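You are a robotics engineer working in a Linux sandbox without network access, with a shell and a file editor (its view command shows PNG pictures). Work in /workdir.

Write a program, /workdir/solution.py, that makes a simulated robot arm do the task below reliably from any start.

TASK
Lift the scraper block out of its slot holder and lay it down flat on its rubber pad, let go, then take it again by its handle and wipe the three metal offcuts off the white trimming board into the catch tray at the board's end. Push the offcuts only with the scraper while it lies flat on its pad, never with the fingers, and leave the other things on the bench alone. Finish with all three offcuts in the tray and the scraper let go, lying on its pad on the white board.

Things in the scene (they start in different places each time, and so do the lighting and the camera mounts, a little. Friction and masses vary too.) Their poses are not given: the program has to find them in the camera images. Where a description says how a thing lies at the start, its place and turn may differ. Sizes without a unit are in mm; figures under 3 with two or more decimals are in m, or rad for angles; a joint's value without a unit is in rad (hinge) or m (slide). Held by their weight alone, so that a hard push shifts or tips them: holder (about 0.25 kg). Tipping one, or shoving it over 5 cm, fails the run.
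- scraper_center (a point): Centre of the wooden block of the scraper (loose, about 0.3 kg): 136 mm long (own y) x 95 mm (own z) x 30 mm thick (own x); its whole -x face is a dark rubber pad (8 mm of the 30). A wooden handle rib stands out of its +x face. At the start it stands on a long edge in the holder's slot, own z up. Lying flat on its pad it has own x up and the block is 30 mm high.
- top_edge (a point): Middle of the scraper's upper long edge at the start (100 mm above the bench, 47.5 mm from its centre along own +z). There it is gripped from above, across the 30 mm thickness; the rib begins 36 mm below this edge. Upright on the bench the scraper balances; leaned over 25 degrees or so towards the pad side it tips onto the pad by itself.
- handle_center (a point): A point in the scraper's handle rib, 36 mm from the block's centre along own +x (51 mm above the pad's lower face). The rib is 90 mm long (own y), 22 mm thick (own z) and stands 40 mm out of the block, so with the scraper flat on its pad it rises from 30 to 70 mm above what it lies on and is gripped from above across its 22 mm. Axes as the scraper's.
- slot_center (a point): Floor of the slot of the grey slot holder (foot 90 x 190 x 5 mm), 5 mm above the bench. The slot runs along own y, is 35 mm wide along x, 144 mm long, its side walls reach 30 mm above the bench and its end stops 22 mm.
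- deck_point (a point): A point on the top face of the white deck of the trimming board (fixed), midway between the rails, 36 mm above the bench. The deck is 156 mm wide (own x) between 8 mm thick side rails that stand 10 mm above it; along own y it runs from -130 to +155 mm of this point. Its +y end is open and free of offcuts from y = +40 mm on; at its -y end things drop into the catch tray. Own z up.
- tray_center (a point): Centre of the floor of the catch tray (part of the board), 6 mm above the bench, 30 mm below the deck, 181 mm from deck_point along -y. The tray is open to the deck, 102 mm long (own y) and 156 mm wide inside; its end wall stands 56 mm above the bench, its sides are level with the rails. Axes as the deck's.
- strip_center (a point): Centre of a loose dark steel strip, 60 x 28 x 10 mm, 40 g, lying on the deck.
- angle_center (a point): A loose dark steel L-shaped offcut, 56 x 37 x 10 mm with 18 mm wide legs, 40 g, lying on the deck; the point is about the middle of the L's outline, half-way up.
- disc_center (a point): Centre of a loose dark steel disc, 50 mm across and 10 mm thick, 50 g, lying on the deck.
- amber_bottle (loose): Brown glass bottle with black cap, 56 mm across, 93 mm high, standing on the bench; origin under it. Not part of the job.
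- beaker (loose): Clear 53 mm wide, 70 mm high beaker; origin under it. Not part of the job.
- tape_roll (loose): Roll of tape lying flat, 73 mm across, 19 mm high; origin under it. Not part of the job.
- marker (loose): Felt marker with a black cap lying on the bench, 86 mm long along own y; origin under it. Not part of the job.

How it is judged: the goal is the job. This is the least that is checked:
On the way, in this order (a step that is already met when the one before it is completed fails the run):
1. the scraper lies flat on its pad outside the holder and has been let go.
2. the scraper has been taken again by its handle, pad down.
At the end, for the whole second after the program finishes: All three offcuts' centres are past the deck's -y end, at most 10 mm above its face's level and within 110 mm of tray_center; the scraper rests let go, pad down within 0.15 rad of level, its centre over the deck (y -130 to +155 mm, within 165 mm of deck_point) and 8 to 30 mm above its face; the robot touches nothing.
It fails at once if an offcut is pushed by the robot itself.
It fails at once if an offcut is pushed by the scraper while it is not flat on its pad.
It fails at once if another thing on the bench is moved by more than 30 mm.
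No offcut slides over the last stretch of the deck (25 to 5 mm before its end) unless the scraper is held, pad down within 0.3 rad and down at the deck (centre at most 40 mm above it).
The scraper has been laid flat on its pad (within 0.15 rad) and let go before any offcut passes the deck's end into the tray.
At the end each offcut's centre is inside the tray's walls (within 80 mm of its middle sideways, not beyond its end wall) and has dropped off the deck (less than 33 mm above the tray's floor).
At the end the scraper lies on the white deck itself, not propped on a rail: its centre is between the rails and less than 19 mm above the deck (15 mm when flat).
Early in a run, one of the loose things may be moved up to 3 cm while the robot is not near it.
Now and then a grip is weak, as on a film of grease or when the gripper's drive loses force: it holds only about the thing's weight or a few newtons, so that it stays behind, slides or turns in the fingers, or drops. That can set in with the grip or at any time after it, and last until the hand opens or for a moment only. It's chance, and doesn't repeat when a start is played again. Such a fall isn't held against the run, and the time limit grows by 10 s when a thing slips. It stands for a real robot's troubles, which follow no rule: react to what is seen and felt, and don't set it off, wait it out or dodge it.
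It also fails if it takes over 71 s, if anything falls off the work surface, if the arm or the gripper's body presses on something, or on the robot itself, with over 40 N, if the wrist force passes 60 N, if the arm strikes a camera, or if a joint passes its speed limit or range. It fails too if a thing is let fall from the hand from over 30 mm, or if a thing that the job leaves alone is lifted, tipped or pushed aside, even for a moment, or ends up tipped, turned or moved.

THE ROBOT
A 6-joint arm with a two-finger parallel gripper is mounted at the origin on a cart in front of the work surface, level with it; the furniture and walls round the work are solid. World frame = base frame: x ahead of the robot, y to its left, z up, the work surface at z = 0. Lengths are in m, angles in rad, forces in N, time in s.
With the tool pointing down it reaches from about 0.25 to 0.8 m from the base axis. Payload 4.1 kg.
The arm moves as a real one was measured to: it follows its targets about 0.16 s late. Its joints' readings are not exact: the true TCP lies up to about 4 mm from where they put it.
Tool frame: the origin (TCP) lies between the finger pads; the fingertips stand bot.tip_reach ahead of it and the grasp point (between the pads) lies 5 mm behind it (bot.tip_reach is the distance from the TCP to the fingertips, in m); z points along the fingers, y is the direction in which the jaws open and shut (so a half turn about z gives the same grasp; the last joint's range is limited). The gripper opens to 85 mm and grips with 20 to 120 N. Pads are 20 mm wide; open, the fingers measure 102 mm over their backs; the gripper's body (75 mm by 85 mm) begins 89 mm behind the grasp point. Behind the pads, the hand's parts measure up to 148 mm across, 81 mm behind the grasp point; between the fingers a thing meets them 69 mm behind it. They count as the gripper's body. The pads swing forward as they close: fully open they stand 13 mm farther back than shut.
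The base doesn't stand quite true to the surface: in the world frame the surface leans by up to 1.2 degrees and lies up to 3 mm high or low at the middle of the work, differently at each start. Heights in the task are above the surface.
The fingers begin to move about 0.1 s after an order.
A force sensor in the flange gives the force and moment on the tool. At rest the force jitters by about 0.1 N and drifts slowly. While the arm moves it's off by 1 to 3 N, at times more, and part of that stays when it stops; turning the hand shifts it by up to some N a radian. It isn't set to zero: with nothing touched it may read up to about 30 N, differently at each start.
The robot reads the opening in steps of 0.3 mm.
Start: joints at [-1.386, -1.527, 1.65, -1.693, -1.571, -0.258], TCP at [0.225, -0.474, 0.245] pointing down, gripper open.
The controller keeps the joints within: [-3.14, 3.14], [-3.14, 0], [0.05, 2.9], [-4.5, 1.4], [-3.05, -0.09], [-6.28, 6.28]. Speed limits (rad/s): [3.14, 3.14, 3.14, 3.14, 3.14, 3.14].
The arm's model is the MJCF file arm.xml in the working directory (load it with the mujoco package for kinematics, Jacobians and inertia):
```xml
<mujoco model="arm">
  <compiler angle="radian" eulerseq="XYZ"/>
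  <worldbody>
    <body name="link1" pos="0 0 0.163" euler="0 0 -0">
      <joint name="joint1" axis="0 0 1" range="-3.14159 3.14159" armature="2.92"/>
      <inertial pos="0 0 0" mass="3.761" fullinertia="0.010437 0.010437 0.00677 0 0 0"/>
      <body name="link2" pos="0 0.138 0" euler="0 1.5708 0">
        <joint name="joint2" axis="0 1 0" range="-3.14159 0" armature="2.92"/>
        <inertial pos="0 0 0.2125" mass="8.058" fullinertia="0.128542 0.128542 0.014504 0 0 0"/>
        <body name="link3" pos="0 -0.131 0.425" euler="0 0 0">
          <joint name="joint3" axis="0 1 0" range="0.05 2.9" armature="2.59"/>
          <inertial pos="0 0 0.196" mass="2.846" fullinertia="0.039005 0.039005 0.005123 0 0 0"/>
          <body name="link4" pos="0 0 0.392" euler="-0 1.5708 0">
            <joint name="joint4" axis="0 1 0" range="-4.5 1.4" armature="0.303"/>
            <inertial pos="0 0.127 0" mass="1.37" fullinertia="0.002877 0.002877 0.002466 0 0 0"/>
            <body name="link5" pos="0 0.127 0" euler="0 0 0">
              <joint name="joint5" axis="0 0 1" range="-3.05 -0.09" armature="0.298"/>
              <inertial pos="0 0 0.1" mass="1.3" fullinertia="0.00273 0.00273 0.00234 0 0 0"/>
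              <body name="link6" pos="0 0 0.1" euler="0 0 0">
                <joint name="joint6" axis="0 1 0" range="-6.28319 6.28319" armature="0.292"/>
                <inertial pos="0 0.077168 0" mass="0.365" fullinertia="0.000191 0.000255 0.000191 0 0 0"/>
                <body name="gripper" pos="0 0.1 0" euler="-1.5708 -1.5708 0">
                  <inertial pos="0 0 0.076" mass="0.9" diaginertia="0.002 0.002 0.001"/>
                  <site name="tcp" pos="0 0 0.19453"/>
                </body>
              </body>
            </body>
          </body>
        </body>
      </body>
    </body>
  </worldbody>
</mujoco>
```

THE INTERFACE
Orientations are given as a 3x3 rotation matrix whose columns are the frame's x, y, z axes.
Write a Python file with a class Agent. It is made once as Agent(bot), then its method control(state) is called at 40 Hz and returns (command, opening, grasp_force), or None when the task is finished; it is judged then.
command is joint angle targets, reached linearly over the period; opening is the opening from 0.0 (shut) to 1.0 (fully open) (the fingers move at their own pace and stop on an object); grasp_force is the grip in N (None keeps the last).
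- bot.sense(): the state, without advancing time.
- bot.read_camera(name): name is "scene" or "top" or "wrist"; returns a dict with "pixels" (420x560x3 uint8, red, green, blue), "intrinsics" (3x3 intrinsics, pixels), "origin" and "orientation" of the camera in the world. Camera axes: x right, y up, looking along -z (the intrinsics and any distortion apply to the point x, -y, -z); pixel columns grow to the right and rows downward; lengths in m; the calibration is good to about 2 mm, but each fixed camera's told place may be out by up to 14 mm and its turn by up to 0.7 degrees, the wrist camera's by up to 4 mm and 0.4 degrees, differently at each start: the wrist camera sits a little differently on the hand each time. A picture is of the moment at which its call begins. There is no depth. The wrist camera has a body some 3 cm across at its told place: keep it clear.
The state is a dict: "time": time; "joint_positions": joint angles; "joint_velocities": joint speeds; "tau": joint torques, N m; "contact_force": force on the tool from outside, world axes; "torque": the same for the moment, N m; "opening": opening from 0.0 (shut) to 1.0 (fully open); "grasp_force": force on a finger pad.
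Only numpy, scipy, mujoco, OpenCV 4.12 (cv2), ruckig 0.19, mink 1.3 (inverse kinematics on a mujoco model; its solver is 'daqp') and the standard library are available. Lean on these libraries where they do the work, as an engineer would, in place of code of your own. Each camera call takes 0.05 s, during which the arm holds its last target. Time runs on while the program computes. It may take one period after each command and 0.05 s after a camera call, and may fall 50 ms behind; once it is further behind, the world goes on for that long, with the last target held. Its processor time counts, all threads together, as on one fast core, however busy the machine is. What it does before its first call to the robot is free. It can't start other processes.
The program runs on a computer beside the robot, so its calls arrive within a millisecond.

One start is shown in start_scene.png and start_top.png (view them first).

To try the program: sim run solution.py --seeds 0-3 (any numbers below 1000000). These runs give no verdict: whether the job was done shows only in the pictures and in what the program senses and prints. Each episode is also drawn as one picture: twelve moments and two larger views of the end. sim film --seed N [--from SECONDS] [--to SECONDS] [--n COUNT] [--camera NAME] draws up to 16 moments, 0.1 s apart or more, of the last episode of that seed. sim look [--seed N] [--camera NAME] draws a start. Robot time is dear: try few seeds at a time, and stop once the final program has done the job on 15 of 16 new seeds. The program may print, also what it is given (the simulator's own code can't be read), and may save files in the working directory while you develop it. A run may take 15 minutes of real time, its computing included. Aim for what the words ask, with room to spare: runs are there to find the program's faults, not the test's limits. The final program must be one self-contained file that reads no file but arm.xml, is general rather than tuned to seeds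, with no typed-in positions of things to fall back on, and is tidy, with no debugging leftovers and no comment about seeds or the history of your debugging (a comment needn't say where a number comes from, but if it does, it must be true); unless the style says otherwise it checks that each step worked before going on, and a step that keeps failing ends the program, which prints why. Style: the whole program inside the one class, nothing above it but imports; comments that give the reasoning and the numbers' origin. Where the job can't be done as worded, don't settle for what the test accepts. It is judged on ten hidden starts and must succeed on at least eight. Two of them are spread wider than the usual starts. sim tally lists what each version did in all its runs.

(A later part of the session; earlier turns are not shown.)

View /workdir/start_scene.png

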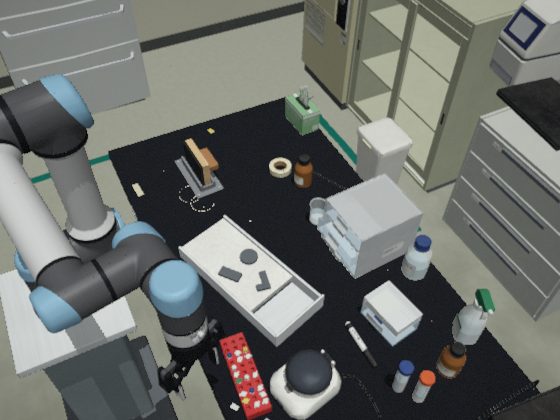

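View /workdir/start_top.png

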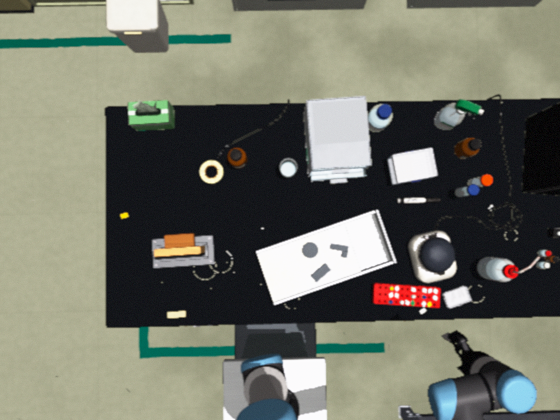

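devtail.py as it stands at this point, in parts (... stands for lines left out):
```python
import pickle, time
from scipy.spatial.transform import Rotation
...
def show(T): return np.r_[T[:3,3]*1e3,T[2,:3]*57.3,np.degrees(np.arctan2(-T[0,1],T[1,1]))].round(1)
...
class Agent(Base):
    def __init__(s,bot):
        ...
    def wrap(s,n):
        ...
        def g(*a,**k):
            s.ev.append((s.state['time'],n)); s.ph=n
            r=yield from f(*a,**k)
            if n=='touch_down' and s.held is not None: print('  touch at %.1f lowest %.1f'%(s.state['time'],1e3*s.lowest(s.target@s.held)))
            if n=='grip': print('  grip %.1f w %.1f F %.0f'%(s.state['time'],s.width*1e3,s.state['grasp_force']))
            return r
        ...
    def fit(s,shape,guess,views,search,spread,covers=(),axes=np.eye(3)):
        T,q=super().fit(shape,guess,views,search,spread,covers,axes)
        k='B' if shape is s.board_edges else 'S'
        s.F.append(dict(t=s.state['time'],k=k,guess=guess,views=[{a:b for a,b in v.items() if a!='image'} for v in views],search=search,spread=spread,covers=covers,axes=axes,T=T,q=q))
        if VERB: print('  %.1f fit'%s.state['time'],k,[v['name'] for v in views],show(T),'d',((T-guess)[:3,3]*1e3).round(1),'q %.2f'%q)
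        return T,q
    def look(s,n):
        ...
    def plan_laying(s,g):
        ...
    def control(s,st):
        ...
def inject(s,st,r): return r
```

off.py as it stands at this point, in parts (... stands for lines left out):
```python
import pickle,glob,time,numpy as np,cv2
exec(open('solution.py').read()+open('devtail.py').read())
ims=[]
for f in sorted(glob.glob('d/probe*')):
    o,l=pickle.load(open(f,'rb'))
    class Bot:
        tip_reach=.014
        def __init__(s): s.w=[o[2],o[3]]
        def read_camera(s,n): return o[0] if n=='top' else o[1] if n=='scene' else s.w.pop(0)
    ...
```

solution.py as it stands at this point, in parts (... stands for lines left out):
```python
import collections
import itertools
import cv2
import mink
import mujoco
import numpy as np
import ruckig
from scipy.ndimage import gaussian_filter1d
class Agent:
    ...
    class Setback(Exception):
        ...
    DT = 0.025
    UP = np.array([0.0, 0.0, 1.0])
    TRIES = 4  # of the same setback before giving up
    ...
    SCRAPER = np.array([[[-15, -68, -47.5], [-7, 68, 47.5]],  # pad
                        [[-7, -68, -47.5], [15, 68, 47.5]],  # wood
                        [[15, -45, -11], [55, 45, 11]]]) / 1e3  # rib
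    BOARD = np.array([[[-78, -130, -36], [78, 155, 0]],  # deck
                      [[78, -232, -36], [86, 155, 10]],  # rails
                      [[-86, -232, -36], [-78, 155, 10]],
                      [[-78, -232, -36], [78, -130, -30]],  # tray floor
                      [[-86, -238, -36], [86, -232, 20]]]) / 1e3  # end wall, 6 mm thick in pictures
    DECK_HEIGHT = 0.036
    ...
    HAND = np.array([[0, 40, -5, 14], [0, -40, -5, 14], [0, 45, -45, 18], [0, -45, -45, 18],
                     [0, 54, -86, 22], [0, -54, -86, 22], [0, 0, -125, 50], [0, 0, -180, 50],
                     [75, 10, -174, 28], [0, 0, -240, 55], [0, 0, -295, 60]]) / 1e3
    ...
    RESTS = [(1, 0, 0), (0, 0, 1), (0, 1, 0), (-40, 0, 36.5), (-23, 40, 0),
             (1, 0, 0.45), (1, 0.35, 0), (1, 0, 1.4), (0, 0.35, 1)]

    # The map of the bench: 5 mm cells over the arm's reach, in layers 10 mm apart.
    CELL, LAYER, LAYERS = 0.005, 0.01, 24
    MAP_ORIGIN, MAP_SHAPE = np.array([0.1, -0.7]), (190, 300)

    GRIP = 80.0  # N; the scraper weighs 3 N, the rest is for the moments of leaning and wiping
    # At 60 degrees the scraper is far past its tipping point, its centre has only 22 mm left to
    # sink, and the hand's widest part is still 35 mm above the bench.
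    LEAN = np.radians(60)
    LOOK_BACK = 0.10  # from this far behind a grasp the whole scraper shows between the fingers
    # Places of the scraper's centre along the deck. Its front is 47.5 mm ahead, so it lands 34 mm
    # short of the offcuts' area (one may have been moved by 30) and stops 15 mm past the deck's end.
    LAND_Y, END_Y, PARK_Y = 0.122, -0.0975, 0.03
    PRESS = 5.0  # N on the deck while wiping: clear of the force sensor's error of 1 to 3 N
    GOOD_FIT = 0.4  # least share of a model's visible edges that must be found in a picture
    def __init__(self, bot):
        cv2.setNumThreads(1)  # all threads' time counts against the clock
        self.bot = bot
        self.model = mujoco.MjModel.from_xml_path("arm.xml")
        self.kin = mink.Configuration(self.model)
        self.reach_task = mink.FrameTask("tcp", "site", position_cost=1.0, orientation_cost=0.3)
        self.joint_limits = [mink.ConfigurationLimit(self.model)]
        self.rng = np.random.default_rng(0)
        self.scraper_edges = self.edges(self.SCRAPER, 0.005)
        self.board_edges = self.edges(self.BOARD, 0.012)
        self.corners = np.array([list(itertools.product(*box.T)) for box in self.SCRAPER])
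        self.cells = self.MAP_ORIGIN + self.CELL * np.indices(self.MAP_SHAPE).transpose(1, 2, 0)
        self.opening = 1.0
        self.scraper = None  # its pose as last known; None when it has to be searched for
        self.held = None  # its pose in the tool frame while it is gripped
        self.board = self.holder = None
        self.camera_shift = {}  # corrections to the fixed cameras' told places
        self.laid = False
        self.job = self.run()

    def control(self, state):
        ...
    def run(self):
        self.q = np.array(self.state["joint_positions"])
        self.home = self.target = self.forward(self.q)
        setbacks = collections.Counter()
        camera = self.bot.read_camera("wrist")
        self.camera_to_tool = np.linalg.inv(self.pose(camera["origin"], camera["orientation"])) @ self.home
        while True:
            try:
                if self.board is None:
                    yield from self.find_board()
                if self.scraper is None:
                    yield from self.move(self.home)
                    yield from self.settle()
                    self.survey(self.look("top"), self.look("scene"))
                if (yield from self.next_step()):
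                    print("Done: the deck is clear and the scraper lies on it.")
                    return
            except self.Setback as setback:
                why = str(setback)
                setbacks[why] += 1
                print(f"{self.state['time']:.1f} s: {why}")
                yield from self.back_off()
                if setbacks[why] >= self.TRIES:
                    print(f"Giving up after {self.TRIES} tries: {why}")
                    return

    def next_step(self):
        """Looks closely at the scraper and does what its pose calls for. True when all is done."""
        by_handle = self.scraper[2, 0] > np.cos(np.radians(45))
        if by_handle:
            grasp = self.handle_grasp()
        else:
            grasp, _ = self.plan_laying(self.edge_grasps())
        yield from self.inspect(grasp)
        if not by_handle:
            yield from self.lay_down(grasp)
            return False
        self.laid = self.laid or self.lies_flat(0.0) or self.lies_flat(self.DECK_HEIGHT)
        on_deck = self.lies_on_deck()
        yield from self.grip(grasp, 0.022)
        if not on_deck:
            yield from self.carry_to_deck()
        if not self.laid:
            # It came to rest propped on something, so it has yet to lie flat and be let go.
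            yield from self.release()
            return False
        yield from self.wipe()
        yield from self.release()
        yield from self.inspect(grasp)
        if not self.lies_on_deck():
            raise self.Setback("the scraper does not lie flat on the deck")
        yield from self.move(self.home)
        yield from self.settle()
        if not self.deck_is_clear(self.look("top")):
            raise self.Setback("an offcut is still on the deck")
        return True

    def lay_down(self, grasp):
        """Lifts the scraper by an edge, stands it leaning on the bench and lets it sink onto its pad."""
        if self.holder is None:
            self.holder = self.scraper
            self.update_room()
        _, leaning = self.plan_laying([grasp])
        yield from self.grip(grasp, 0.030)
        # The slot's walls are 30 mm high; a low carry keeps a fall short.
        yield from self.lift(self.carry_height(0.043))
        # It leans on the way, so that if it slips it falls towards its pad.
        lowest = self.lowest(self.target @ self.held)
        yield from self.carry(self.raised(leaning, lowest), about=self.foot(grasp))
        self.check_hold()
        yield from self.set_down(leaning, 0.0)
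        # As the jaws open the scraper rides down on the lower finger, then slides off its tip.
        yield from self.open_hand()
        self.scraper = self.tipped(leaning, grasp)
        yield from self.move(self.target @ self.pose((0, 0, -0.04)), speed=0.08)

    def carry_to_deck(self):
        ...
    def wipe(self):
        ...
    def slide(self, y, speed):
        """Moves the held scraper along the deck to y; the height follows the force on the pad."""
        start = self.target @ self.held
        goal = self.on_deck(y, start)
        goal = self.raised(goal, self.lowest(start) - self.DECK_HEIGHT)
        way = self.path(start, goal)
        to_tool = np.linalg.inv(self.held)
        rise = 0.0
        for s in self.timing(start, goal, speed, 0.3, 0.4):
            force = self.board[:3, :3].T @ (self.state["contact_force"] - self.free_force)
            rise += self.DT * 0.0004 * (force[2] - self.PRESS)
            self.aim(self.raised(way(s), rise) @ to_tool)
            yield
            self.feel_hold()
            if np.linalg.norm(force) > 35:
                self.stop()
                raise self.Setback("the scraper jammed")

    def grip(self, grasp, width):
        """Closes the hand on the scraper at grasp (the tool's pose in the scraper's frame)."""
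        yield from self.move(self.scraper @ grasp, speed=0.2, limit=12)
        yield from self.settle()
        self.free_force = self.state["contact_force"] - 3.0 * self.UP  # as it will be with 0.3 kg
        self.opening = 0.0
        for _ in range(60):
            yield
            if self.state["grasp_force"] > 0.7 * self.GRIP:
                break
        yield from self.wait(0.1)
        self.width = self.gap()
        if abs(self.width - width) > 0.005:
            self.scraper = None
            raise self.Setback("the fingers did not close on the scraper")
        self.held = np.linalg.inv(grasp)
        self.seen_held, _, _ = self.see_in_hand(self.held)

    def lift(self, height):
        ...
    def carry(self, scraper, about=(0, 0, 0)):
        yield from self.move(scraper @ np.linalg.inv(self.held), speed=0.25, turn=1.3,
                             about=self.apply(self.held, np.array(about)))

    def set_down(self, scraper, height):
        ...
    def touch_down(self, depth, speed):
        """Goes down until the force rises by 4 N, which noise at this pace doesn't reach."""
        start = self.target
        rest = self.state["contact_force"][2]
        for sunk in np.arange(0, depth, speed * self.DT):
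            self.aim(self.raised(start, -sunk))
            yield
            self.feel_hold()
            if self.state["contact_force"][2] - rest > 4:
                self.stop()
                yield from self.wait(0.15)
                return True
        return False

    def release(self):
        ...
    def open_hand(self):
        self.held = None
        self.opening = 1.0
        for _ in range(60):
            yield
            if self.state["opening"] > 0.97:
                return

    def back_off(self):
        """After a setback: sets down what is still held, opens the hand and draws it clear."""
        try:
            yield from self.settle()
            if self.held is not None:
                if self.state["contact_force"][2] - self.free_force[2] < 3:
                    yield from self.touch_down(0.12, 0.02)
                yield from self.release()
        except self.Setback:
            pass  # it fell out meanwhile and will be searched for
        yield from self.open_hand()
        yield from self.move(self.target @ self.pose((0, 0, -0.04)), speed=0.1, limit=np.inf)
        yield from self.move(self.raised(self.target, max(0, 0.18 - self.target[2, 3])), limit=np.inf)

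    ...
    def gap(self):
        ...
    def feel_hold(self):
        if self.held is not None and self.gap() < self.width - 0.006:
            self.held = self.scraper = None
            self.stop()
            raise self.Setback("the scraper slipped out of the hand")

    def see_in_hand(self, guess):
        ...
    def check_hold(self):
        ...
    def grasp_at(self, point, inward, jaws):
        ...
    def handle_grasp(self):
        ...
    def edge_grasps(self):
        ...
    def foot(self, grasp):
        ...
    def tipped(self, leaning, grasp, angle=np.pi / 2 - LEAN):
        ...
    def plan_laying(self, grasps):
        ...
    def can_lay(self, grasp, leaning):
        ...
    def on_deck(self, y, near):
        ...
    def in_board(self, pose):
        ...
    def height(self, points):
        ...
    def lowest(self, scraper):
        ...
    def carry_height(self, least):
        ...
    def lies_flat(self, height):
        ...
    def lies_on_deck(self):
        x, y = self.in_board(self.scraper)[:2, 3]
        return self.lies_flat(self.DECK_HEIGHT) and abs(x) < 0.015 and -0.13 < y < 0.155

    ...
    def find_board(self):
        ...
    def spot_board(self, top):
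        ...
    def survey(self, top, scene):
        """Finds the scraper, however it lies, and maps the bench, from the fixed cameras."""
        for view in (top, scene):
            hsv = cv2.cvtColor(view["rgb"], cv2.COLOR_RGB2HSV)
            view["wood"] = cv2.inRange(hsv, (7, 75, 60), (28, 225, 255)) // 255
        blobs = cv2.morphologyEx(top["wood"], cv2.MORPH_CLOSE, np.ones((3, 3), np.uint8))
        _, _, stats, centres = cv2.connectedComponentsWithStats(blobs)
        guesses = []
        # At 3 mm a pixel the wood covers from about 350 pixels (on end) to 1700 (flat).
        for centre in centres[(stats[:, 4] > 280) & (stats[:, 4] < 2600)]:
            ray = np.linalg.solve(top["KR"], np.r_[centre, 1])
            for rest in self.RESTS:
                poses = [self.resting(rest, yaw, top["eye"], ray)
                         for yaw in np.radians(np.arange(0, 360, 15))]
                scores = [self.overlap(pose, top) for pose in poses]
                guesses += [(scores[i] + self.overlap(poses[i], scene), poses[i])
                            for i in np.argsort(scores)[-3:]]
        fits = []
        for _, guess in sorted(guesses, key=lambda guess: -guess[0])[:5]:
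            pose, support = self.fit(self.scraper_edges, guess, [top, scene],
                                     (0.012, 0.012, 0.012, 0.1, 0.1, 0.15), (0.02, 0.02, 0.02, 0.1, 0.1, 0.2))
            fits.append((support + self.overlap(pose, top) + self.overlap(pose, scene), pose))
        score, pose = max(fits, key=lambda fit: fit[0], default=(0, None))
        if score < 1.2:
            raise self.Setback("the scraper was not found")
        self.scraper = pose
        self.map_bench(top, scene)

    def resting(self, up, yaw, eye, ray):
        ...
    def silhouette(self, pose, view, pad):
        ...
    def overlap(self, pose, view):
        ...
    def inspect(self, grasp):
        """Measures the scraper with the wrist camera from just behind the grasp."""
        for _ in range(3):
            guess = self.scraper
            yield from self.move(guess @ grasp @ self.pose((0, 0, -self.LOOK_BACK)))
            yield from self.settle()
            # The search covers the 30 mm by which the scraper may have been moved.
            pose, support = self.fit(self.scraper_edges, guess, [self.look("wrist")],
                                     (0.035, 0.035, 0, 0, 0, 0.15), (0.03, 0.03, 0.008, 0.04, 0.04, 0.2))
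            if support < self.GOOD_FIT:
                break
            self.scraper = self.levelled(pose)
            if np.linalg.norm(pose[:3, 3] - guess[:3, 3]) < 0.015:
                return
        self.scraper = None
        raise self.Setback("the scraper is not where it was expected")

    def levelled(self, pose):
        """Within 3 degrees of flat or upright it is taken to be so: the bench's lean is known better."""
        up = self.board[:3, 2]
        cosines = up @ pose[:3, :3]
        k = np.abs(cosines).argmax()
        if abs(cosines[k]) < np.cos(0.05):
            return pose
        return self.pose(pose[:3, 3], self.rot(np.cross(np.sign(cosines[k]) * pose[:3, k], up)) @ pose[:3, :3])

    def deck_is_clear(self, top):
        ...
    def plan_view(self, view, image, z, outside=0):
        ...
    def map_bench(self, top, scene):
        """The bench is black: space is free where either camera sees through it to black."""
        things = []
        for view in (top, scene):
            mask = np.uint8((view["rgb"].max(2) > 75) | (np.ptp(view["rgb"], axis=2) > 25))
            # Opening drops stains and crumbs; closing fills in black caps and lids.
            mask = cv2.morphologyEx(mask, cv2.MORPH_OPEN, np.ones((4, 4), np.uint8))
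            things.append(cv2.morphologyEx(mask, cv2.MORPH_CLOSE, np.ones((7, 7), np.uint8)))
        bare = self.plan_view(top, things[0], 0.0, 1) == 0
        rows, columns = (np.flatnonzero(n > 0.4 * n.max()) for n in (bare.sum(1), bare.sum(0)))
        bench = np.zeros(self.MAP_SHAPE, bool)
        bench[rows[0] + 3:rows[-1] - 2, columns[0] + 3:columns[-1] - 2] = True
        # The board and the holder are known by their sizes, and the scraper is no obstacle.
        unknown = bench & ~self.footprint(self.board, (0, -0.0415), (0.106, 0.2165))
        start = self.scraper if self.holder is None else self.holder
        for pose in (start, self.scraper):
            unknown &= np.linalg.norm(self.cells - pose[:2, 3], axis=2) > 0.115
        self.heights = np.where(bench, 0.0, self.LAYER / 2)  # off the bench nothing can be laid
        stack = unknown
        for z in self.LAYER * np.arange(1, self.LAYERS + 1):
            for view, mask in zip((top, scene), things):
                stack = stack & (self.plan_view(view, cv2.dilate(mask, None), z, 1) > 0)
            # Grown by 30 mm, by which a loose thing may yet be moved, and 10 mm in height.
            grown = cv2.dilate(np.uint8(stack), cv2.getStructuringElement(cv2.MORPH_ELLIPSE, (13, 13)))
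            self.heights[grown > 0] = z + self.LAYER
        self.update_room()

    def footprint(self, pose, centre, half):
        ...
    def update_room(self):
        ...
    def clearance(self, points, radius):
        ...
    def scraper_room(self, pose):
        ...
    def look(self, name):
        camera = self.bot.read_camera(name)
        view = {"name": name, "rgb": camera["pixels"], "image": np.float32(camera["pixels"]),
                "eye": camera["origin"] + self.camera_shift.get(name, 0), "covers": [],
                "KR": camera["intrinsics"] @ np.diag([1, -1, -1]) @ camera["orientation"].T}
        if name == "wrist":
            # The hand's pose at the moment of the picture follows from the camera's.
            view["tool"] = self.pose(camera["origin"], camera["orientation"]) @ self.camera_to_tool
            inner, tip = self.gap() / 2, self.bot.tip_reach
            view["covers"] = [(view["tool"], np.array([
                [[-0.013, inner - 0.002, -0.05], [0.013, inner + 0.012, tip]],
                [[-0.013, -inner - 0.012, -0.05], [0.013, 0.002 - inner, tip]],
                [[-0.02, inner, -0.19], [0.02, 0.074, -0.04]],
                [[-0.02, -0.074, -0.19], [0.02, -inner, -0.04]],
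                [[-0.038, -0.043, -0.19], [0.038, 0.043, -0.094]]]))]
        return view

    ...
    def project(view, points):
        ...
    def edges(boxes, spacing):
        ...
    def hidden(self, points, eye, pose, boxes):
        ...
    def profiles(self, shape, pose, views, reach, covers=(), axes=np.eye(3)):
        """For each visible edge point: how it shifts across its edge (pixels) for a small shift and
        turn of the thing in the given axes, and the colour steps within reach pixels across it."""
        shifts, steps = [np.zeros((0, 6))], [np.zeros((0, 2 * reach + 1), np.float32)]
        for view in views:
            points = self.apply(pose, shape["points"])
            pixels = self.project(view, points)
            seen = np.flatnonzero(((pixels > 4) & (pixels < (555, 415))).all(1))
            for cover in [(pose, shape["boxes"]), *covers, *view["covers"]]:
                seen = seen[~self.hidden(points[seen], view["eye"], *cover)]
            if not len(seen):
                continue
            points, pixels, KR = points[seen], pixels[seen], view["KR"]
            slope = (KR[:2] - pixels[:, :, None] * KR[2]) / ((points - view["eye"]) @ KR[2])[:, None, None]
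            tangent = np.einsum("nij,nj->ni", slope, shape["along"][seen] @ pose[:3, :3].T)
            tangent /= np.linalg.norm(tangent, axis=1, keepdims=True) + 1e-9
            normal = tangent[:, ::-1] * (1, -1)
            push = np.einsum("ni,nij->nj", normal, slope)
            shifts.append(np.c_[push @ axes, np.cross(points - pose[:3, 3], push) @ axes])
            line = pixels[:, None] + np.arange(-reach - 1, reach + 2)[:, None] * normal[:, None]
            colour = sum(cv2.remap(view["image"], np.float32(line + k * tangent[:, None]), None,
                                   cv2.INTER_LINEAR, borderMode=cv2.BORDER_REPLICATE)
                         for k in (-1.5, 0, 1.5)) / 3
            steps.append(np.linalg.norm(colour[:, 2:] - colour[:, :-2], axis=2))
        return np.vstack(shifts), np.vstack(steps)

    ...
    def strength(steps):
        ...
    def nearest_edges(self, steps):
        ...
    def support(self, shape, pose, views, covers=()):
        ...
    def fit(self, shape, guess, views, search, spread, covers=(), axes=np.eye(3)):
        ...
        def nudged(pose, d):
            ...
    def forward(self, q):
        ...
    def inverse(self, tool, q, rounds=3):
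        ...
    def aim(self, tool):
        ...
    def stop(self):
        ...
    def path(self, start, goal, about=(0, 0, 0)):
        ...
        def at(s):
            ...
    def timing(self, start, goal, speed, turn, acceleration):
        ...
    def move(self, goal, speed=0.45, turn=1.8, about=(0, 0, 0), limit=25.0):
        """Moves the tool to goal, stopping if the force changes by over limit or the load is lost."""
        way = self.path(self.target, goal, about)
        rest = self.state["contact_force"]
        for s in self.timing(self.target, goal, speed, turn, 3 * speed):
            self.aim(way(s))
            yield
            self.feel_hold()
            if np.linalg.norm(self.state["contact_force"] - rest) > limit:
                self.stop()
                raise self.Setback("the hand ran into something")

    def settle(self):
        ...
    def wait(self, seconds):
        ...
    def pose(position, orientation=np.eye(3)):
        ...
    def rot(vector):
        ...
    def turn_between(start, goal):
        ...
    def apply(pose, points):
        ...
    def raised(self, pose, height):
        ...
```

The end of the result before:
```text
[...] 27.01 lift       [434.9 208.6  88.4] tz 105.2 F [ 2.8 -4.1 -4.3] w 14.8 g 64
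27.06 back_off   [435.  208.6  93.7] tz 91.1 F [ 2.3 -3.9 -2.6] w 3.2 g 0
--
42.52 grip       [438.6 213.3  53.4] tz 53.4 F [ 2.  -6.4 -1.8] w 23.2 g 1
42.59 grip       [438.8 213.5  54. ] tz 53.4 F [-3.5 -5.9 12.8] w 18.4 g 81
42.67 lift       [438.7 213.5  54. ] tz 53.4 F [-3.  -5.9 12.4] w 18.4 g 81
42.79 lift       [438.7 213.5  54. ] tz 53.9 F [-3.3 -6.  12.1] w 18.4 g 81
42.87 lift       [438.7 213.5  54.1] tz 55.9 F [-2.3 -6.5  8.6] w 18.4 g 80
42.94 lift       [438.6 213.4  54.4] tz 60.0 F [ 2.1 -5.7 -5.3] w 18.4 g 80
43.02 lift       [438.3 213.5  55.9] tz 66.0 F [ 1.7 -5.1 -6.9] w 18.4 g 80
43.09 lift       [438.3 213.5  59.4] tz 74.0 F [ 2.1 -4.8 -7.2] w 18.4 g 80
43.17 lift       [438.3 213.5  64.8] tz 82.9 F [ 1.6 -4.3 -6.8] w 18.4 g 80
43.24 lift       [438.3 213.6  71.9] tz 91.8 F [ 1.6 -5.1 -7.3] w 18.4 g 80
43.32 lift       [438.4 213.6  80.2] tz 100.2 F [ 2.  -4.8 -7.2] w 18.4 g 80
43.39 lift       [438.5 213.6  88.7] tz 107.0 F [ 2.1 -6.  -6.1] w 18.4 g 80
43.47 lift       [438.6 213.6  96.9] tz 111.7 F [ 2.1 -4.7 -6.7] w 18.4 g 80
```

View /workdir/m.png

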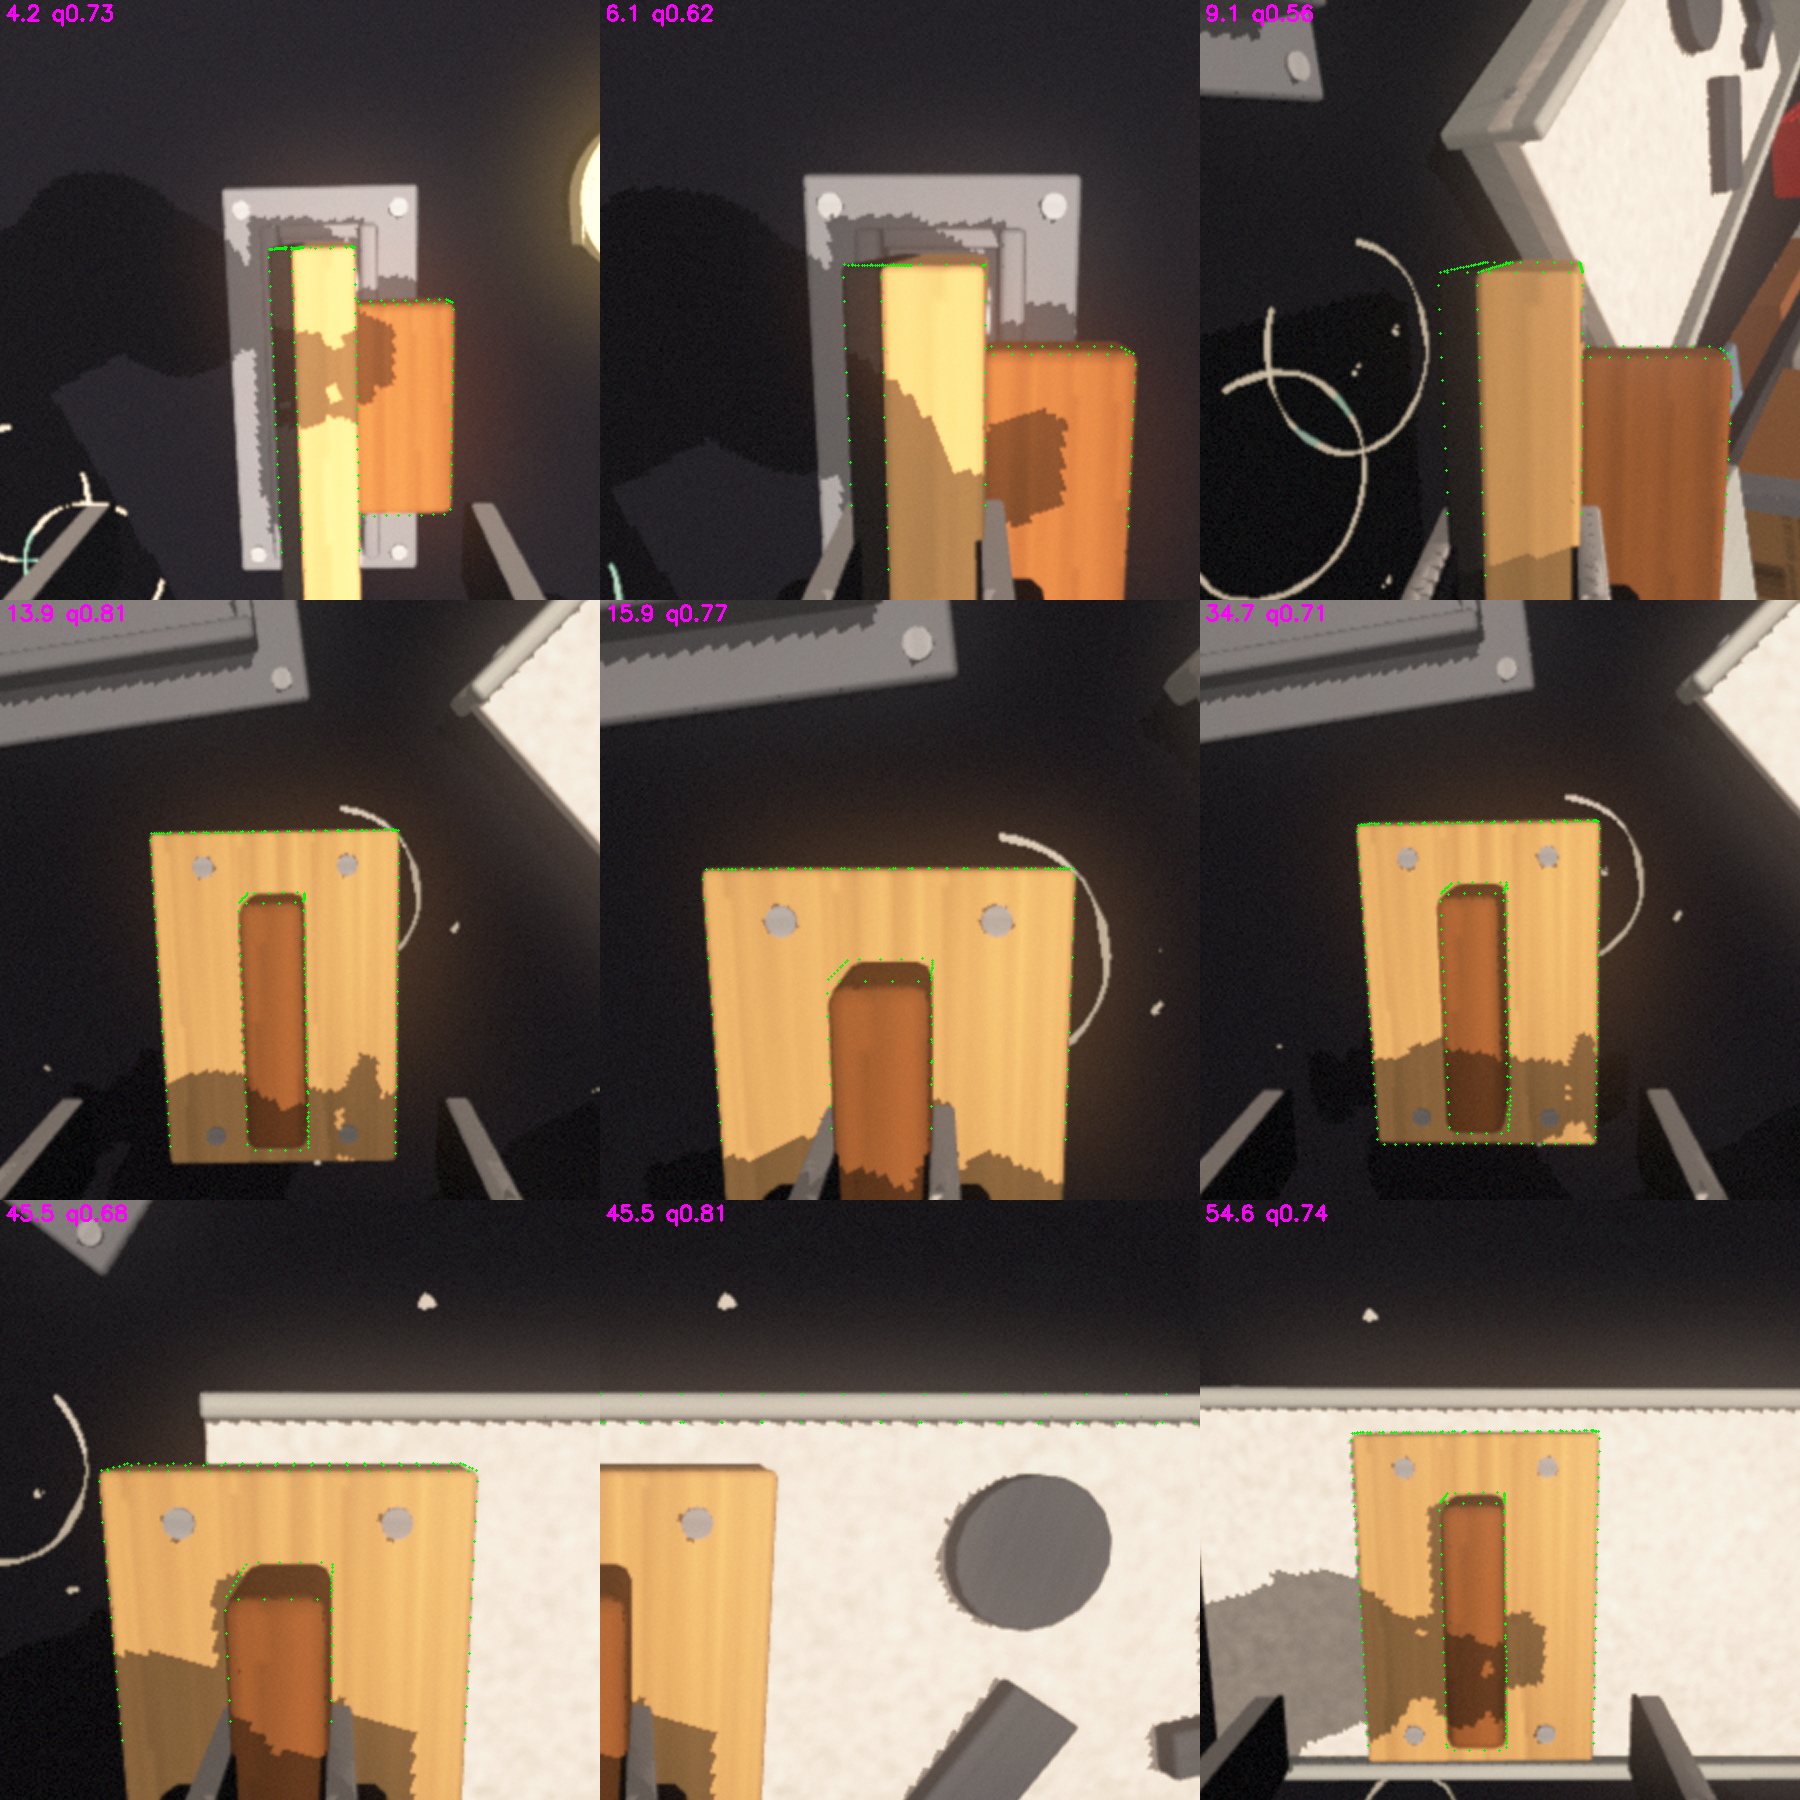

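```bash
cd /workdir; cat > ed.py <<'E'
def edit(pairs,f='solution.py'):
    s=open(f).read()
    for a,b in pairs:
        assert s.count(a)==1,(s.count(a),a)
        s=s.replace(a,b)
    open(f,'w').write(s)
E
python - <<'E'
from ed import edit
edit([
('GRIP = 80.0','GRIP = 60.0'),
('[[-0.038, -0.043, -0.19], [0.038, 0.043, -0.094]]','[[-0.038, -0.043, -0.19], [0.038, 0.043, -0.128]]'),
('''            seen = np.flatnonzero(((pixels > 4) & (pixels < (555, 415))).all(1))
''','''            along, sight = shape["along"] @ pose[:3, :3].T, points - view["eye"]
            # An edge seen nearly end-on would crowd all its points into a few pixels.
            broadside = np.abs((along * sight).sum(1)) < 0.93 * np.linalg.norm(sight, axis=1)
            seen = np.flatnonzero(broadside & ((pixels > 4) & (pixels < (555, 415))).all(1))
'''),
('''((points - view["eye"]) @ KR[2])[:, None, None]''','(sight[seen] @ KR[2])[:, None, None]'),
('slope, shape["along"][seen] @ pose[:3, :3].T)','slope, along[seen])'),
('''        self.laid = False
''','''        self.put_down = False  # it has just been set down and let go, rather than dropped
        self.laid = False  # and has then been seen lying flat on its pad
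'''),
('''                    yield from self.move(self.home)
                    yield from self.settle()
                    self.survey''','''                    yield from self.go_home()
                    self.survey'''),
('''        yield from self.move(self.home)
        yield from self.settle()
        if not self.deck''','''        yield from self.go_home()
        if not self.deck'''),
('''            yield from self.move(self.home)
            raise''','''            yield from self.go_home()
            raise'''),
('''        self.laid = self.laid or self.lies_flat(0.0) or self.lies_flat(self.DECK_HEIGHT)
        on_deck = self.lies_on_deck()
''','''        on_deck = self.lies_on_deck()
        self.laid = self.laid or (self.put_down and (on_deck or self.lies_flat(0.0)))
'''),
('''            # It came to rest propped on something, so it has yet to lie flat and be let go.
            yield from self.release()
''','''            # It fell or came to rest propped up, so it has yet to be laid flat and let go.
            yield from self.release()
            self.put_down = True
'''),
('''        self.scraper = self.tipped(leaning, grasp)
''','''        self.scraper, self.put_down = self.tipped(leaning, grasp), True
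'''),
('''        if abs(self.width - width) > 0.005:
''','''        if not width - 0.007 < self.width < width + 0.003:  # squeezing takes 3 to 4 mm off the reading
'''),
('''        self.held = np.linalg.inv(grasp)
''','''        self.held, self.put_down = np.linalg.inv(grasp), False
'''),
('''        yield from self.move(scraper @ np.linalg.inv(self.held), speed=0.25''','''        self.scraper = None  # if it falls from here on, it has to be searched for
        yield from self.move(scraper @ np.linalg.inv(self.held), speed=0.25'''),
('self.held = self.scraper = None\n','self.held = None\n'),
('''        yield from self.move(self.target @ self.pose((0, 0, -0.04)), speed=0.1, limit=np.inf)
        yield from self.move(self.raised(self.target, max(0, 0.18 - self.target[2, 3])), limit=np.inf)
''','''        yield from self.move(self.target @ self.pose((0, 0, -0.04)), speed=0.2, limit=np.inf)

    def go_home(self):
        """Rises clear of the bench and goes to where the arm hides nothing from the fixed cameras."""
        if self.target[2, 3] < 0.18:
            yield from self.move(self.raised(self.target, 0.2 - self.target[2, 3]))
        yield from self.move(self.home, speed=0.6)
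        yield from self.settle()
'''),
('''        rest = self.state["contact_force"]
        for s in self.timing''','''        rest = self.state["contact_force"] if self.held is None else self.free_force
        for s in self.timing'''),
('''            self.aim(self.raised(way(s), rise) @ to_tool)
            yield
            self.feel_hold()
''','''            self.scraper = self.raised(way(s), rise)
            self.aim(self.scraper @ to_tool)
            yield
            self.feel_hold()
            if self.state["grasp_force"] < 0.5 * self.GRIP:
                self.stop()
                raise self.Setback("the grip weakened during the wipe")
'''),
('''            # The search covers the 30 mm by which the scraper may have been moved.
            pose, support = self.fit(self.scraper_edges, guess, [self.look("wrist")],
                                     (0.035, 0.035, 0, 0, 0, 0.15), (0.03, 0.03, 0.008, 0.04, 0.04, 0.2))
            if support < self.GOOD_FIT:
                break
''','''            views = [self.look("wrist")]
            # First with the tilt as expected, over the 30 mm by which it may have been moved;
            # then with the tilt free, which is believed only if it fits clearly better.
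            pose, support = self.fit(self.scraper_edges, guess, views, (0.035, 0.035, 0, 0, 0, 0.15),
                                     (0.03, 0.03, 0.004, 0.01, 0.01, 0.2))
            tilted, better = self.fit(self.scraper_edges, pose, views, (0.008, 0.008, 0.012, 0.15, 0.15, 0.08),
                                      (0.02, 0.02, 0.02, 0.2, 0.2, 0.2))
            if better > support + 0.08:
                pose, support = tilted, better
            if support < self.GOOD_FIT:
                break
'''),
('"""Within 3 degrees of flat','"""Within 4 degrees of flat'),
('abs(cosines[k]) < np.cos(0.05)','abs(cosines[k]) < np.cos(0.07)'),
('''            fits.append((support + self.overlap(pose, top) + self.overlap(pose, scene), pose))
''','''            # At this distance a tilt of 15 degrees barely shows, so a tie goes to resting squarely.
            square = 0.1 * (np.abs(pose[2, :3]).max() > np.cos(0.1))
            fits.append((support + self.overlap(pose, top) + self.overlap(pose, scene) + square, pose))
'''),
('''        self.scraper = pose
        self.map''','''        self.scraper = self.levelled(pose)
        self.map'''),
('''        bare = self.plan_view''','''        outline, window = self.silhouette(self.scraper, top, pad=1)
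        things[0][window] &= 1 - cv2.dilate(outline, None, iterations=3)  # it is not in its own way
        bare = self.plan_view'''),
('''        # The board and the holder are known by their sizes, and the scraper is no obstacle.
        unknown = bench & ~self.footprint(self.board, (0, -0.0415), (0.106, 0.2165))
        start = self.scraper if self.holder is None else self.holder
        for pose in (start, self.scraper):
            unknown &= np.linalg.norm(self.cells - pose[:2, 3], axis=2) > 0.115
''','''        # The board and the holder (with 20 mm round them) are left out: their sizes are known.
        holder = self.scraper if self.holder is None else self.holder
        stack = (bench & ~self.footprint(self.board, (0, -0.0415), (0.106, 0.2165))
                 & ~self.footprint(holder, (0, 0), (0.065, 0.115)))
'''),
('''        stack = unknown
''',''),
('abs(x) < 0.015 and','abs(x) < 0.014 and'),
('''        if self.holder is None:
            self.holder = self.scraper
            self.update_room()
        _, leaning = self.plan_laying([grasp])
''','''        if self.holder is None:
            self.holder = self.scraper
            self.update_room()
        _, leaning = self.plan_laying([grasp])
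'''),
])
edit([("if n=='grip':","""if n=='slide' and a[0]==s.END_Y:
                yield from s.wait(.2); v=s.look('wrist'); V0=VERB; globals()['VERB']=False
                B,q=s.fit(s.board_edges,s.board,[v],(.006,.006,0,0,0,0),(.005,.005,.001,.001,.001,.002),covers=[(s.target@s.held,s.SCRAPER)])
                S,q2=s.fit(s.scraper_edges,v['tool']@s.seen_held,[v],(.004,.004,0,0,0,0),(.005,.005,.003,.001,.001,.01)); globals()['VERB']=V0
                print('  END rel',show(np.linalg.inv(B)@S),round(q,2),round(q2,2))
            if n=='grip':"""),
("        if VERB: print('  %.1f fit'","        if VERB and views[0]['name']=='wrist': print('  %.1f fit'")],'devtail.py')
E
cat solution.py devtail.py > dev.py; sim run dev.py --seeds 2-6
```

```text
seed 2: ran (39.05 s, 0.55 s of it while the program computed)
  peaks (forces smoothed over 0.04 s; joint_speed as a share of its limit): {'wrist_N': 23.38, 'joint_speed': 0.57}
  printed:
      2.1 fit B ['wrist'] [523.5 -51.9  33.6   0.    0.3  57.3 -15.6] d [-14.4  -1.3  -2.4] q 0.77
      2.1 fit B ['wrist'] [ 500.4 -134.5   33.3    0.1   -0.1   57.3  164.4] d [-11.8  -5.1  -2.7] q 0.62
      plan [471.9 327.8  36.3  49.6   0.3  28.7 -30.6] 0.02
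      4.2 fit S ['wrist'] [589.5 236.9  53.6  -0.2   0.5  57.3 -22.4] d [ 1.5 -6.5 -3.9] q 0.82
      4.2 fit S ['wrist'] [589.5 236.8  52.5  -0.1   0.8  57.3 -22.4] d [ 0. -0. -1.] q 0.82
      plan [486.9 327.8  36.3  49.6   0.3  28.7 -30.6] 0.01
      6.2 fit S ['wrist'] [589.4 236.5  52.7   0.    0.7  57.3 -22.4] d [-0.2 -0.4 -1.2] q 0.79
      grip 6.2 w 26.8 F 60
      7.1 fit S ['wrist'] [589.1 236.6  87.7  -0.1   0.8  57.3 -22.4] d [ 0.1  0.1 -0.1] q 0.78
      8.4 fit S ['wrist'] [489.9 324.   78.   48.6   0.   30.3 -30.5] d [-0.1 -0.3  0.2] q 0.71
      touch at 10.3 lowest 4.4
      13.2 fit S ['wrist'] [472.7 337.1  17.3  57.3   0.1   0.3 -29.7] d [-2.3  2.1  2.7] q 0.83
      13.2 fit S ['wrist'] [472.7 337.2  17.3  57.3  -0.4   0.4 -29.7] d [-0.   0.1  0. ] q 0.83
      15.1 fit S ['wrist'] [472.9 337.2  18.6  57.3  -1.4   0.1 -29.7] d [ 0.2 -0.1  1.1] q 0.79
      grip 15.1 w 19.3 F 60
      16.2 fit S ['wrist'] [472.7 336.7  68.4  57.3  -1.5   0.1 -29.7] d [-0.1 -0.3 -4.6] q 0.81
    16.2 s: the scraper slid in the fingers
      touch at 19.2 lowest 3.0
      21.4 fit S ['wrist'] [472.8 336.5  17.3  57.3   0.1   0.2 -29.8] d [ 0.4 -0.2 -0.4] q 0.83
      21.4 fit S ['wrist'] [472.8 336.5  17.2  57.3  -0.5   0.2 -29.8] d [ 0.   0.  -0.1] q 0.84
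      23.4 fit S ['wrist'] [473.  336.6  18.6  57.3  -1.4   0.1 -29.8] d [ 0.2 -0.1  1. ] q 0.78
      grip 23.4 w 19.3 F 60
      24.5 fit S ['wrist'] [473.  336.3  72.9  57.3  -1.6   0.1 -29.9] d [0.1 0.  0. ] q 0.79
      26.5 fit S ['wrist'] [ 554.9   65.9   71.6   57.3   -2.2    0.4 -105.6] d [-1.1  0.4 -0.3] q 0.77
      26.5 fit B ['wrist'] [525.  -52.1  33.7   0.    0.3  57.3 -15.6] d [ 1.5 -0.3  0.1] q 0.85
      touch at 28.2 lowest 37.0
      END rel [  1.  -96.9  14.4  57.3  -1.7   0.1 -90. ] 0.72 0.69
      36.0 fit S ['wrist'] [ 531.5  -23.9   49.7   57.3   -0.4    0.6 -105.7] d [-1.5 -0.6  1.3] q 0.71
      36.0 fit S ['wrist'] [ 531.3  -23.4   47.7   57.2   -3.2    1.1 -105.7] d [-0.2  0.6 -2. ] q 0.72
    Done: the deck is clear and the scraper lies on it.
    d/r_21379845.pkl final [ -1.3  29.   15.8  57.3  -0.    0.  -90.1]
seed 3: ran (31.62 s, 0.57 s of it while the program computed)
  peaks (forces smoothed over 0.04 s; joint_speed as a share of its limit): {'wrist_N': 19.62, 'joint_speed': 0.58}
  printed:
      2.0 fit B ['wrist'] [ 509.9 -109.3   32.3    0.9    0.3   57.3    4.2] d [ 1.4 14.2 -3.7] q 0.75
      2.0 fit B ['wrist'] [ 516.1 -195.    31.    -0.7   -0.2   57.3 -175.9] d [ 4.7 11.5 -5. ] q 0.56
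      plan [470.2 325.8  35.4  49.8   0.8  28.3 -40.8] 0.03
      4.2 fit S ['wrist'] [574.4 248.7  47.6   0.9   0.8  57.3 -36.5] d [-1.1 -5.8 11.6] q 0.72
      4.2 fit S ['wrist'] [574.6 249.7  51.9   0.2   1.6  57.3 -36.5] d [0.2 1.  4.3] q 0.74
      plan [470.2 325.8  35.4  49.8   0.8  28.3 -40.8] 0.02
      6.0 fit S ['wrist'] [574.2 248.8  51.4   0.5   0.3  57.3 -36.5] d [-0.6  0.1  3.4] q 0.73
      grip 6.0 w 26.8 F 60
      7.0 fit S ['wrist'] [573.9 249.2  92.8   0.4   0.8  57.3 -36.5] d [0.2 0.4 0. ] q 0.72
      8.4 fit S ['wrist'] [470.3 325.2  78.9  48.9   0.7  29.9 -40.6] d [ 0.6 -0.1 -0.2] q 0.65
      touch at 10.8 lowest -3.0
      13.8 fit S ['wrist'] [457.1 338.6  12.4  57.3   0.6  -0.2 -40. ] d [-2.9  3.6 -1.2] q 0.86
      13.8 fit S ['wrist'] [457.1 338.6  12.2  57.3   0.   -0.  -40. ] d [-0.   0.1 -0.2] q 0.87
      15.7 fit S ['wrist'] [457.1 338.5  13.4  57.3  -1.   -0.4 -39.9] d [-0.3 -0.   0.6] q 0.79
      grip 15.7 w 19.3 F 60
      16.9 fit S ['wrist'] [456.6 338.5  71.6  57.3  -0.9  -0.3 -39.9] d [0. 0. 0.] q 0.78
      19.0 fit S ['wrist'] [499.8  12.8  70.3  57.3  -1.1   0.4 -85.7] d [-0.4  0.1 -0.1] q 0.76
      19.0 fit B ['wrist'] [ 512.4 -109.7   32.1    0.9    0.3   57.3    4.2] d [ 2.5 -0.4 -0.3] q 0.86
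      touch at 20.8 lowest 35.6
      END rel [  2.4 -95.4  15.7  57.3  -1.8   0.1 -89.9] 0.8 0.71
      28.6 fit S ['wrist'] [511.5 -79.2  47.5  57.3   0.7   0.4 -85.8] d [1.5 0.7 0.7] q 0.64
      28.6 fit S ['wrist'] [511.6 -79.2  47.9  57.3  -0.3   0.4 -85.8] d [0.1 0.1 0.3] q 0.66
    Done: the deck is clear and the scraper lies on it.
    d/r_21379278.pkl final [  1.6  30.5  15.3  57.3  -0.    0.  -90. ]
seed 4: ran (31.42 s, 0.52 s of it while the program computed)
  peaks (forces smoothed over 0.04 s; joint_speed as a share of its limit): {'wrist_N': 15.24, 'joint_speed': 0.78}
  printed:
      2.1 fit B ['wrist'] [540.2 -58.4  37.   -0.3  -0.4  57.3 -15.7] d [12.4 -2.9  1. ] q 0.82
      2.1 fit B ['wrist'] [ 517.  -141.5   37.     0.1    0.2   57.3  164.3] d [14.8 -7.1  1. ] q 0.61
      plan [433.9 213.4  37.1  49.4   0.3  29.   74.3] 0.02
      4.2 fit S ['wrist'] [575.5 252.7  48.8  -0.5   0.   57.3  21.4] d [-2.8 -2.2  0.4] q 0.69
      4.2 fit S ['wrist'] [575.4 253.1  48.5  -0.5   1.   57.3  21.4] d [-0.2  0.4 -0.3] q 0.68
      plan [430.3 214.   37.1  49.5   0.4  28.9  89.3] 0.01
      6.1 fit S ['wrist'] [576.3 252.8  48.6  -0.4   0.6  57.3  21.4] d [ 0.5 -0.  -0.6] q 0.72
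      grip 6.1 w 27.1 F 61
      7.1 fit S ['wrist'] [575.6 253.2  88.4  -0.6   1.4  57.3  21.4] d [-0.2  0.5 -0.1] q 0.72
      8.8 fit S ['wrist'] [431.9 216.1  79.5  48.7   0.9  30.1  88.9] d [-0.2  0.9 -0.3] q 0.61
      touch at 10.9 lowest 1.6
      13.8 fit S ['wrist'] [429.9 193.6  14.3  57.3   0.6   0.1  90.1] d [-0.1 -6.4 -1.1] q 0.83
      13.8 fit S ['wrist'] [429.9 193.7  14.1  57.3   1.1  -0.1  90.1] d [ 0.   0.1 -0.3] q 0.83
      15.8 fit S ['wrist'] [429.9 194.   15.6  57.3   2.1   0.1  90.2] d [-0.2  0.6  0.9] q 0.78
      grip 15.8 w 19.7 F 60
      17.0 fit S ['wrist'] [429.5 194.2  73.8  57.3   2.3   0.   90.2] d [0.  0.1 0. ] q 0.79
      18.6 fit S ['wrist'] [573.4  59.7  72.7  57.3  -0.2   0.1  74.5] d [ 0.5 -0.2 -1. ] q 0.75
      18.6 fit B ['wrist'] [542.5 -60.1  36.9  -0.3  -0.4  57.3 -15.7] d [ 2.3 -1.7 -0. ] q 0.83
      touch at 20.5 lowest 34.7
      END rel [  4.6 -96.   15.   57.3   1.8  -0.2  90.2] 0.66 0.78
      28.3 fit S ['wrist'] [551.5 -31.   51.2  57.3   0.4   0.2  74.5] d [0.8 0.2 0.9] q 0.74
      28.3 fit S ['wrist'] [551.5 -31.   51.1  57.3   1.1   0.1  74.5] d [ 0.1  0.  -0.1] q 0.75
    Done: the deck is clear and the scraper lies on it.
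    d/r_21379708.pkl final [ 0.7 30.4 14.5 57.3  0.  -0.  90.2]
seed 5: ran (34.0 s, 0.53 s of it while the program computed)
  peaks (forces smoothed over 0.04 s; joint_speed as a share of its limit): {'wrist_N': 8.42, 'joint_speed': 0.56}
  printed:
      2.0 fit B ['wrist'] [540.9 -99.6  32.2   0.2   0.5  57.3  -7.7] d [ 3.7 -0.5 -3.8] q 0.81
      2.0 fit B ['wrist'] [ 529.6 -186.4   34.    -0.7   -0.2   57.3  172.3] d [ 6.8 -5.5 -2. ] q 0.56
      plan [457.7 329.4  36.4  49.6   0.6  28.6 -22.7] 0.03
      4.3 fit S ['wrist'] [568.  269.   18.9   0.8   0.4  57.3  -8.6] d [-13.4  -6.5   4.1] q 0.40
      4.3 fit S ['wrist'] [571.  273.1  54.2  -1.3   0.8  57.3  -8.8] d [ 3.   4.1 35.3] q 0.82
      5.1 fit S ['wrist'] [572.  273.   52.4   0.    0.7  57.3  -8.8] d [ 1.  -0.1 -1.8] q 0.83
      5.1 fit S ['wrist'] [571.9 273.1  52.7  -0.2   0.9  57.3  -8.8] d [-0.1  0.1  0.2] q 0.83
      plan [457.7 359.4  36.7  49.6   0.6  28.6 -22.7] 0.02
      7.0 fit S ['wrist'] [572.4 272.9  52.6   0.2   0.7  57.3  -8.8] d [ 0.2 -0.2 -0.2] q 0.75
      grip 7.0 w 27.1 F 61
      8.0 fit S ['wrist'] [572.  272.8  89.1   0.1   0.8  57.3  -8.8] d [ 0.   0.1 -0.1] q 0.77
      9.4 fit S ['wrist'] [461.2 356.3  78.7  48.8   0.3  30.1 -22.5] d [ 0.8 -0.7 -0.2] q 0.64
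      touch at 11.2 lowest 5.0
      14.1 fit S ['wrist'] [441.7 367.3  18.1  57.3   0.4   0.3 -22. ] d [-3.3  2.3  3.1] q 0.87
      14.1 fit S ['wrist'] [441.7 367.4  18.1  57.3  -0.1   0.4 -22. ] d [-0.1  0.1  0. ] q 0.88
      16.0 fit S ['wrist'] [442.1 367.2  20.1  57.3  -1.4   0.1 -21.8] d [ 0.4 -0.2  1.8] q 0.72
      grip 16.0 w 19.7 F 60
      18.4 fit S ['wrist'] [442.  367.1 233.5  57.3  -1.4   0.2 -21.8] d [-0.   0.  -0.4] q 0.73
      20.7 fit S ['wrist'] [556.3  21.  231.7  57.3  -1.7   0.7 -97.7] d [-0.6  0.1  0. ] q 0.77
      20.7 fit B ['wrist'] [ 542.3 -100.3   31.7    0.2    0.6   57.3   -7.8] d [ 1.4 -0.7 -0.5] q 0.73
      touch at 23.2 lowest 36.6
      END rel [  1.3 -97.4  15.4  57.3  -2.    0.2 -90. ] 0.83 0.76
      31.0 fit S ['wrist'] [547.  -71.7  48.2  57.3   0.3   0.7 -98. ] d [ 0.7 -1.   1.8] q 0.69
      31.0 fit S ['wrist'] [545.1 -71.4  48.1  57.3  -0.8   0.9 -97.9] d [-1.9  0.3 -0.1] q 0.76
    Done: the deck is clear and the scraper lies on it.
    d/r_21379657.pkl final [  0.8  29.1  16.2  57.3   0.    0.  -90.2]
seed 6: ran (31.38 s, 0.51 s of it while the program computed)
  peaks (forces smoothed over 0.04 s; joint_speed as a share of its limit): {'wrist_N': 13.53, 'joint_speed': 0.8}
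  printed:
      2.0 fit B ['wrist'] [515.8 -95.3  42.5  -0.5  -0.1  57.3  -3.9] d [-3.6  8.4  6.5] q 0.79
      2.0 fit B ['wrist'] [ 508.8 -183.8   36.4    0.3    0.3   57.3  175.6] d [-1.9  2.5  0.4] q 0.50
      plan [560.7 224.1  42.6  49.4   0.3  29.   41.1] 0.03
      4.5 fit S ['wrist'] [427.7 393.7  60.3  -0.7   0.4  57.3  25. ] d [ 2.2  0.5 -2. ] q 0.81
      4.5 fit S ['wrist'] [427.7 393.7  60.1  -0.7   0.8  57.3  25. ] d [-0.  -0.  -0.2] q 0.81
      plan [560.7 224.1  42.6  49.4   0.3  29.   41.1] 0.02
      6.4 fit S ['wrist'] [427.6 393.1  59.8  -0.4   0.8  57.3  25. ] d [-0.4 -0.7 -1. ] q 0.83
      grip 6.4 w 26.4 F 61
      7.4 fit S ['wrist'] [427.1 392.9  95.9  -0.5   0.8  57.3  25. ] d [-0.   0.   0.2] q 0.83
      8.8 fit S ['wrist'] [558.2 228.2  83.6  48.5   0.9  30.5  41.2] d [-0.1 -0.1  0. ] q 0.73
      touch at 11.0 lowest 0.4
      14.0 fit S ['wrist'] [551.1 215.4  21.3  57.3   0.6   0.1  42. ] d [1.1 0.4 0.4] q 0.86
      14.0 fit S ['wrist'] [551.2 215.5  21.   57.3   1.2  -0.2  41.9] d [ 0.1  0.1 -0.3] q 0.88
      15.9 fit S ['wrist'] [551.  215.   21.9  57.3   2.2   0.2  42. ] d [-0.3 -0.5  0.3] q 0.83
      grip 15.9 w 19.0 F 61
      17.1 fit S ['wrist'] [550.6 215.   78.6  57.3   2.2   0.2  42. ] d [0.  0.1 0.1] q 0.83
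      18.7 fit S ['wrist'] [524.7  25.9  79.2  57.3   1.8  -0.2  86.2] d [ 0.6 -0.1 -0. ] q 0.77
      18.7 fit B ['wrist'] [518.5 -96.5  42.6  -0.5  -0.1  57.3  -4. ] d [ 2.7 -1.2  0.1] q 0.81
      touch at 20.5 lowest 35.6
      END rel [  3.3 -97.6  15.3  57.3   1.9  -0.2  90.3] 0.63 0.76
      28.4 fit S ['wrist'] [521.6 -67.2  57.2  57.3   0.7  -0.2  86.1] d [ 0.9 -0.6  0.7] q 0.79
      28.4 fit S ['wrist'] [521.6 -67.1  57.   57.3   1.3  -0.4  86.1] d [ 0.   0.1 -0.2] q 0.80
    Done: the deck is clear and the scraper lies on it.
    d/r_21381651.pkl final [ 0.9 29.4 14.7 57.3  0.  -0.  90. ]
seed 2 drawn, picture: /workdir/pics/film_8_2.png
seed 3 drawn, picture: /workdir/pics/film_8_3.png
seed 4 drawn, picture: /workdir/pics/film_8_4.png
seed 5 drawn, picture: /workdir/pics/film_8_5.png
seed 6 drawn, picture: /workdir/pics/film_8_6.png
5 run
```

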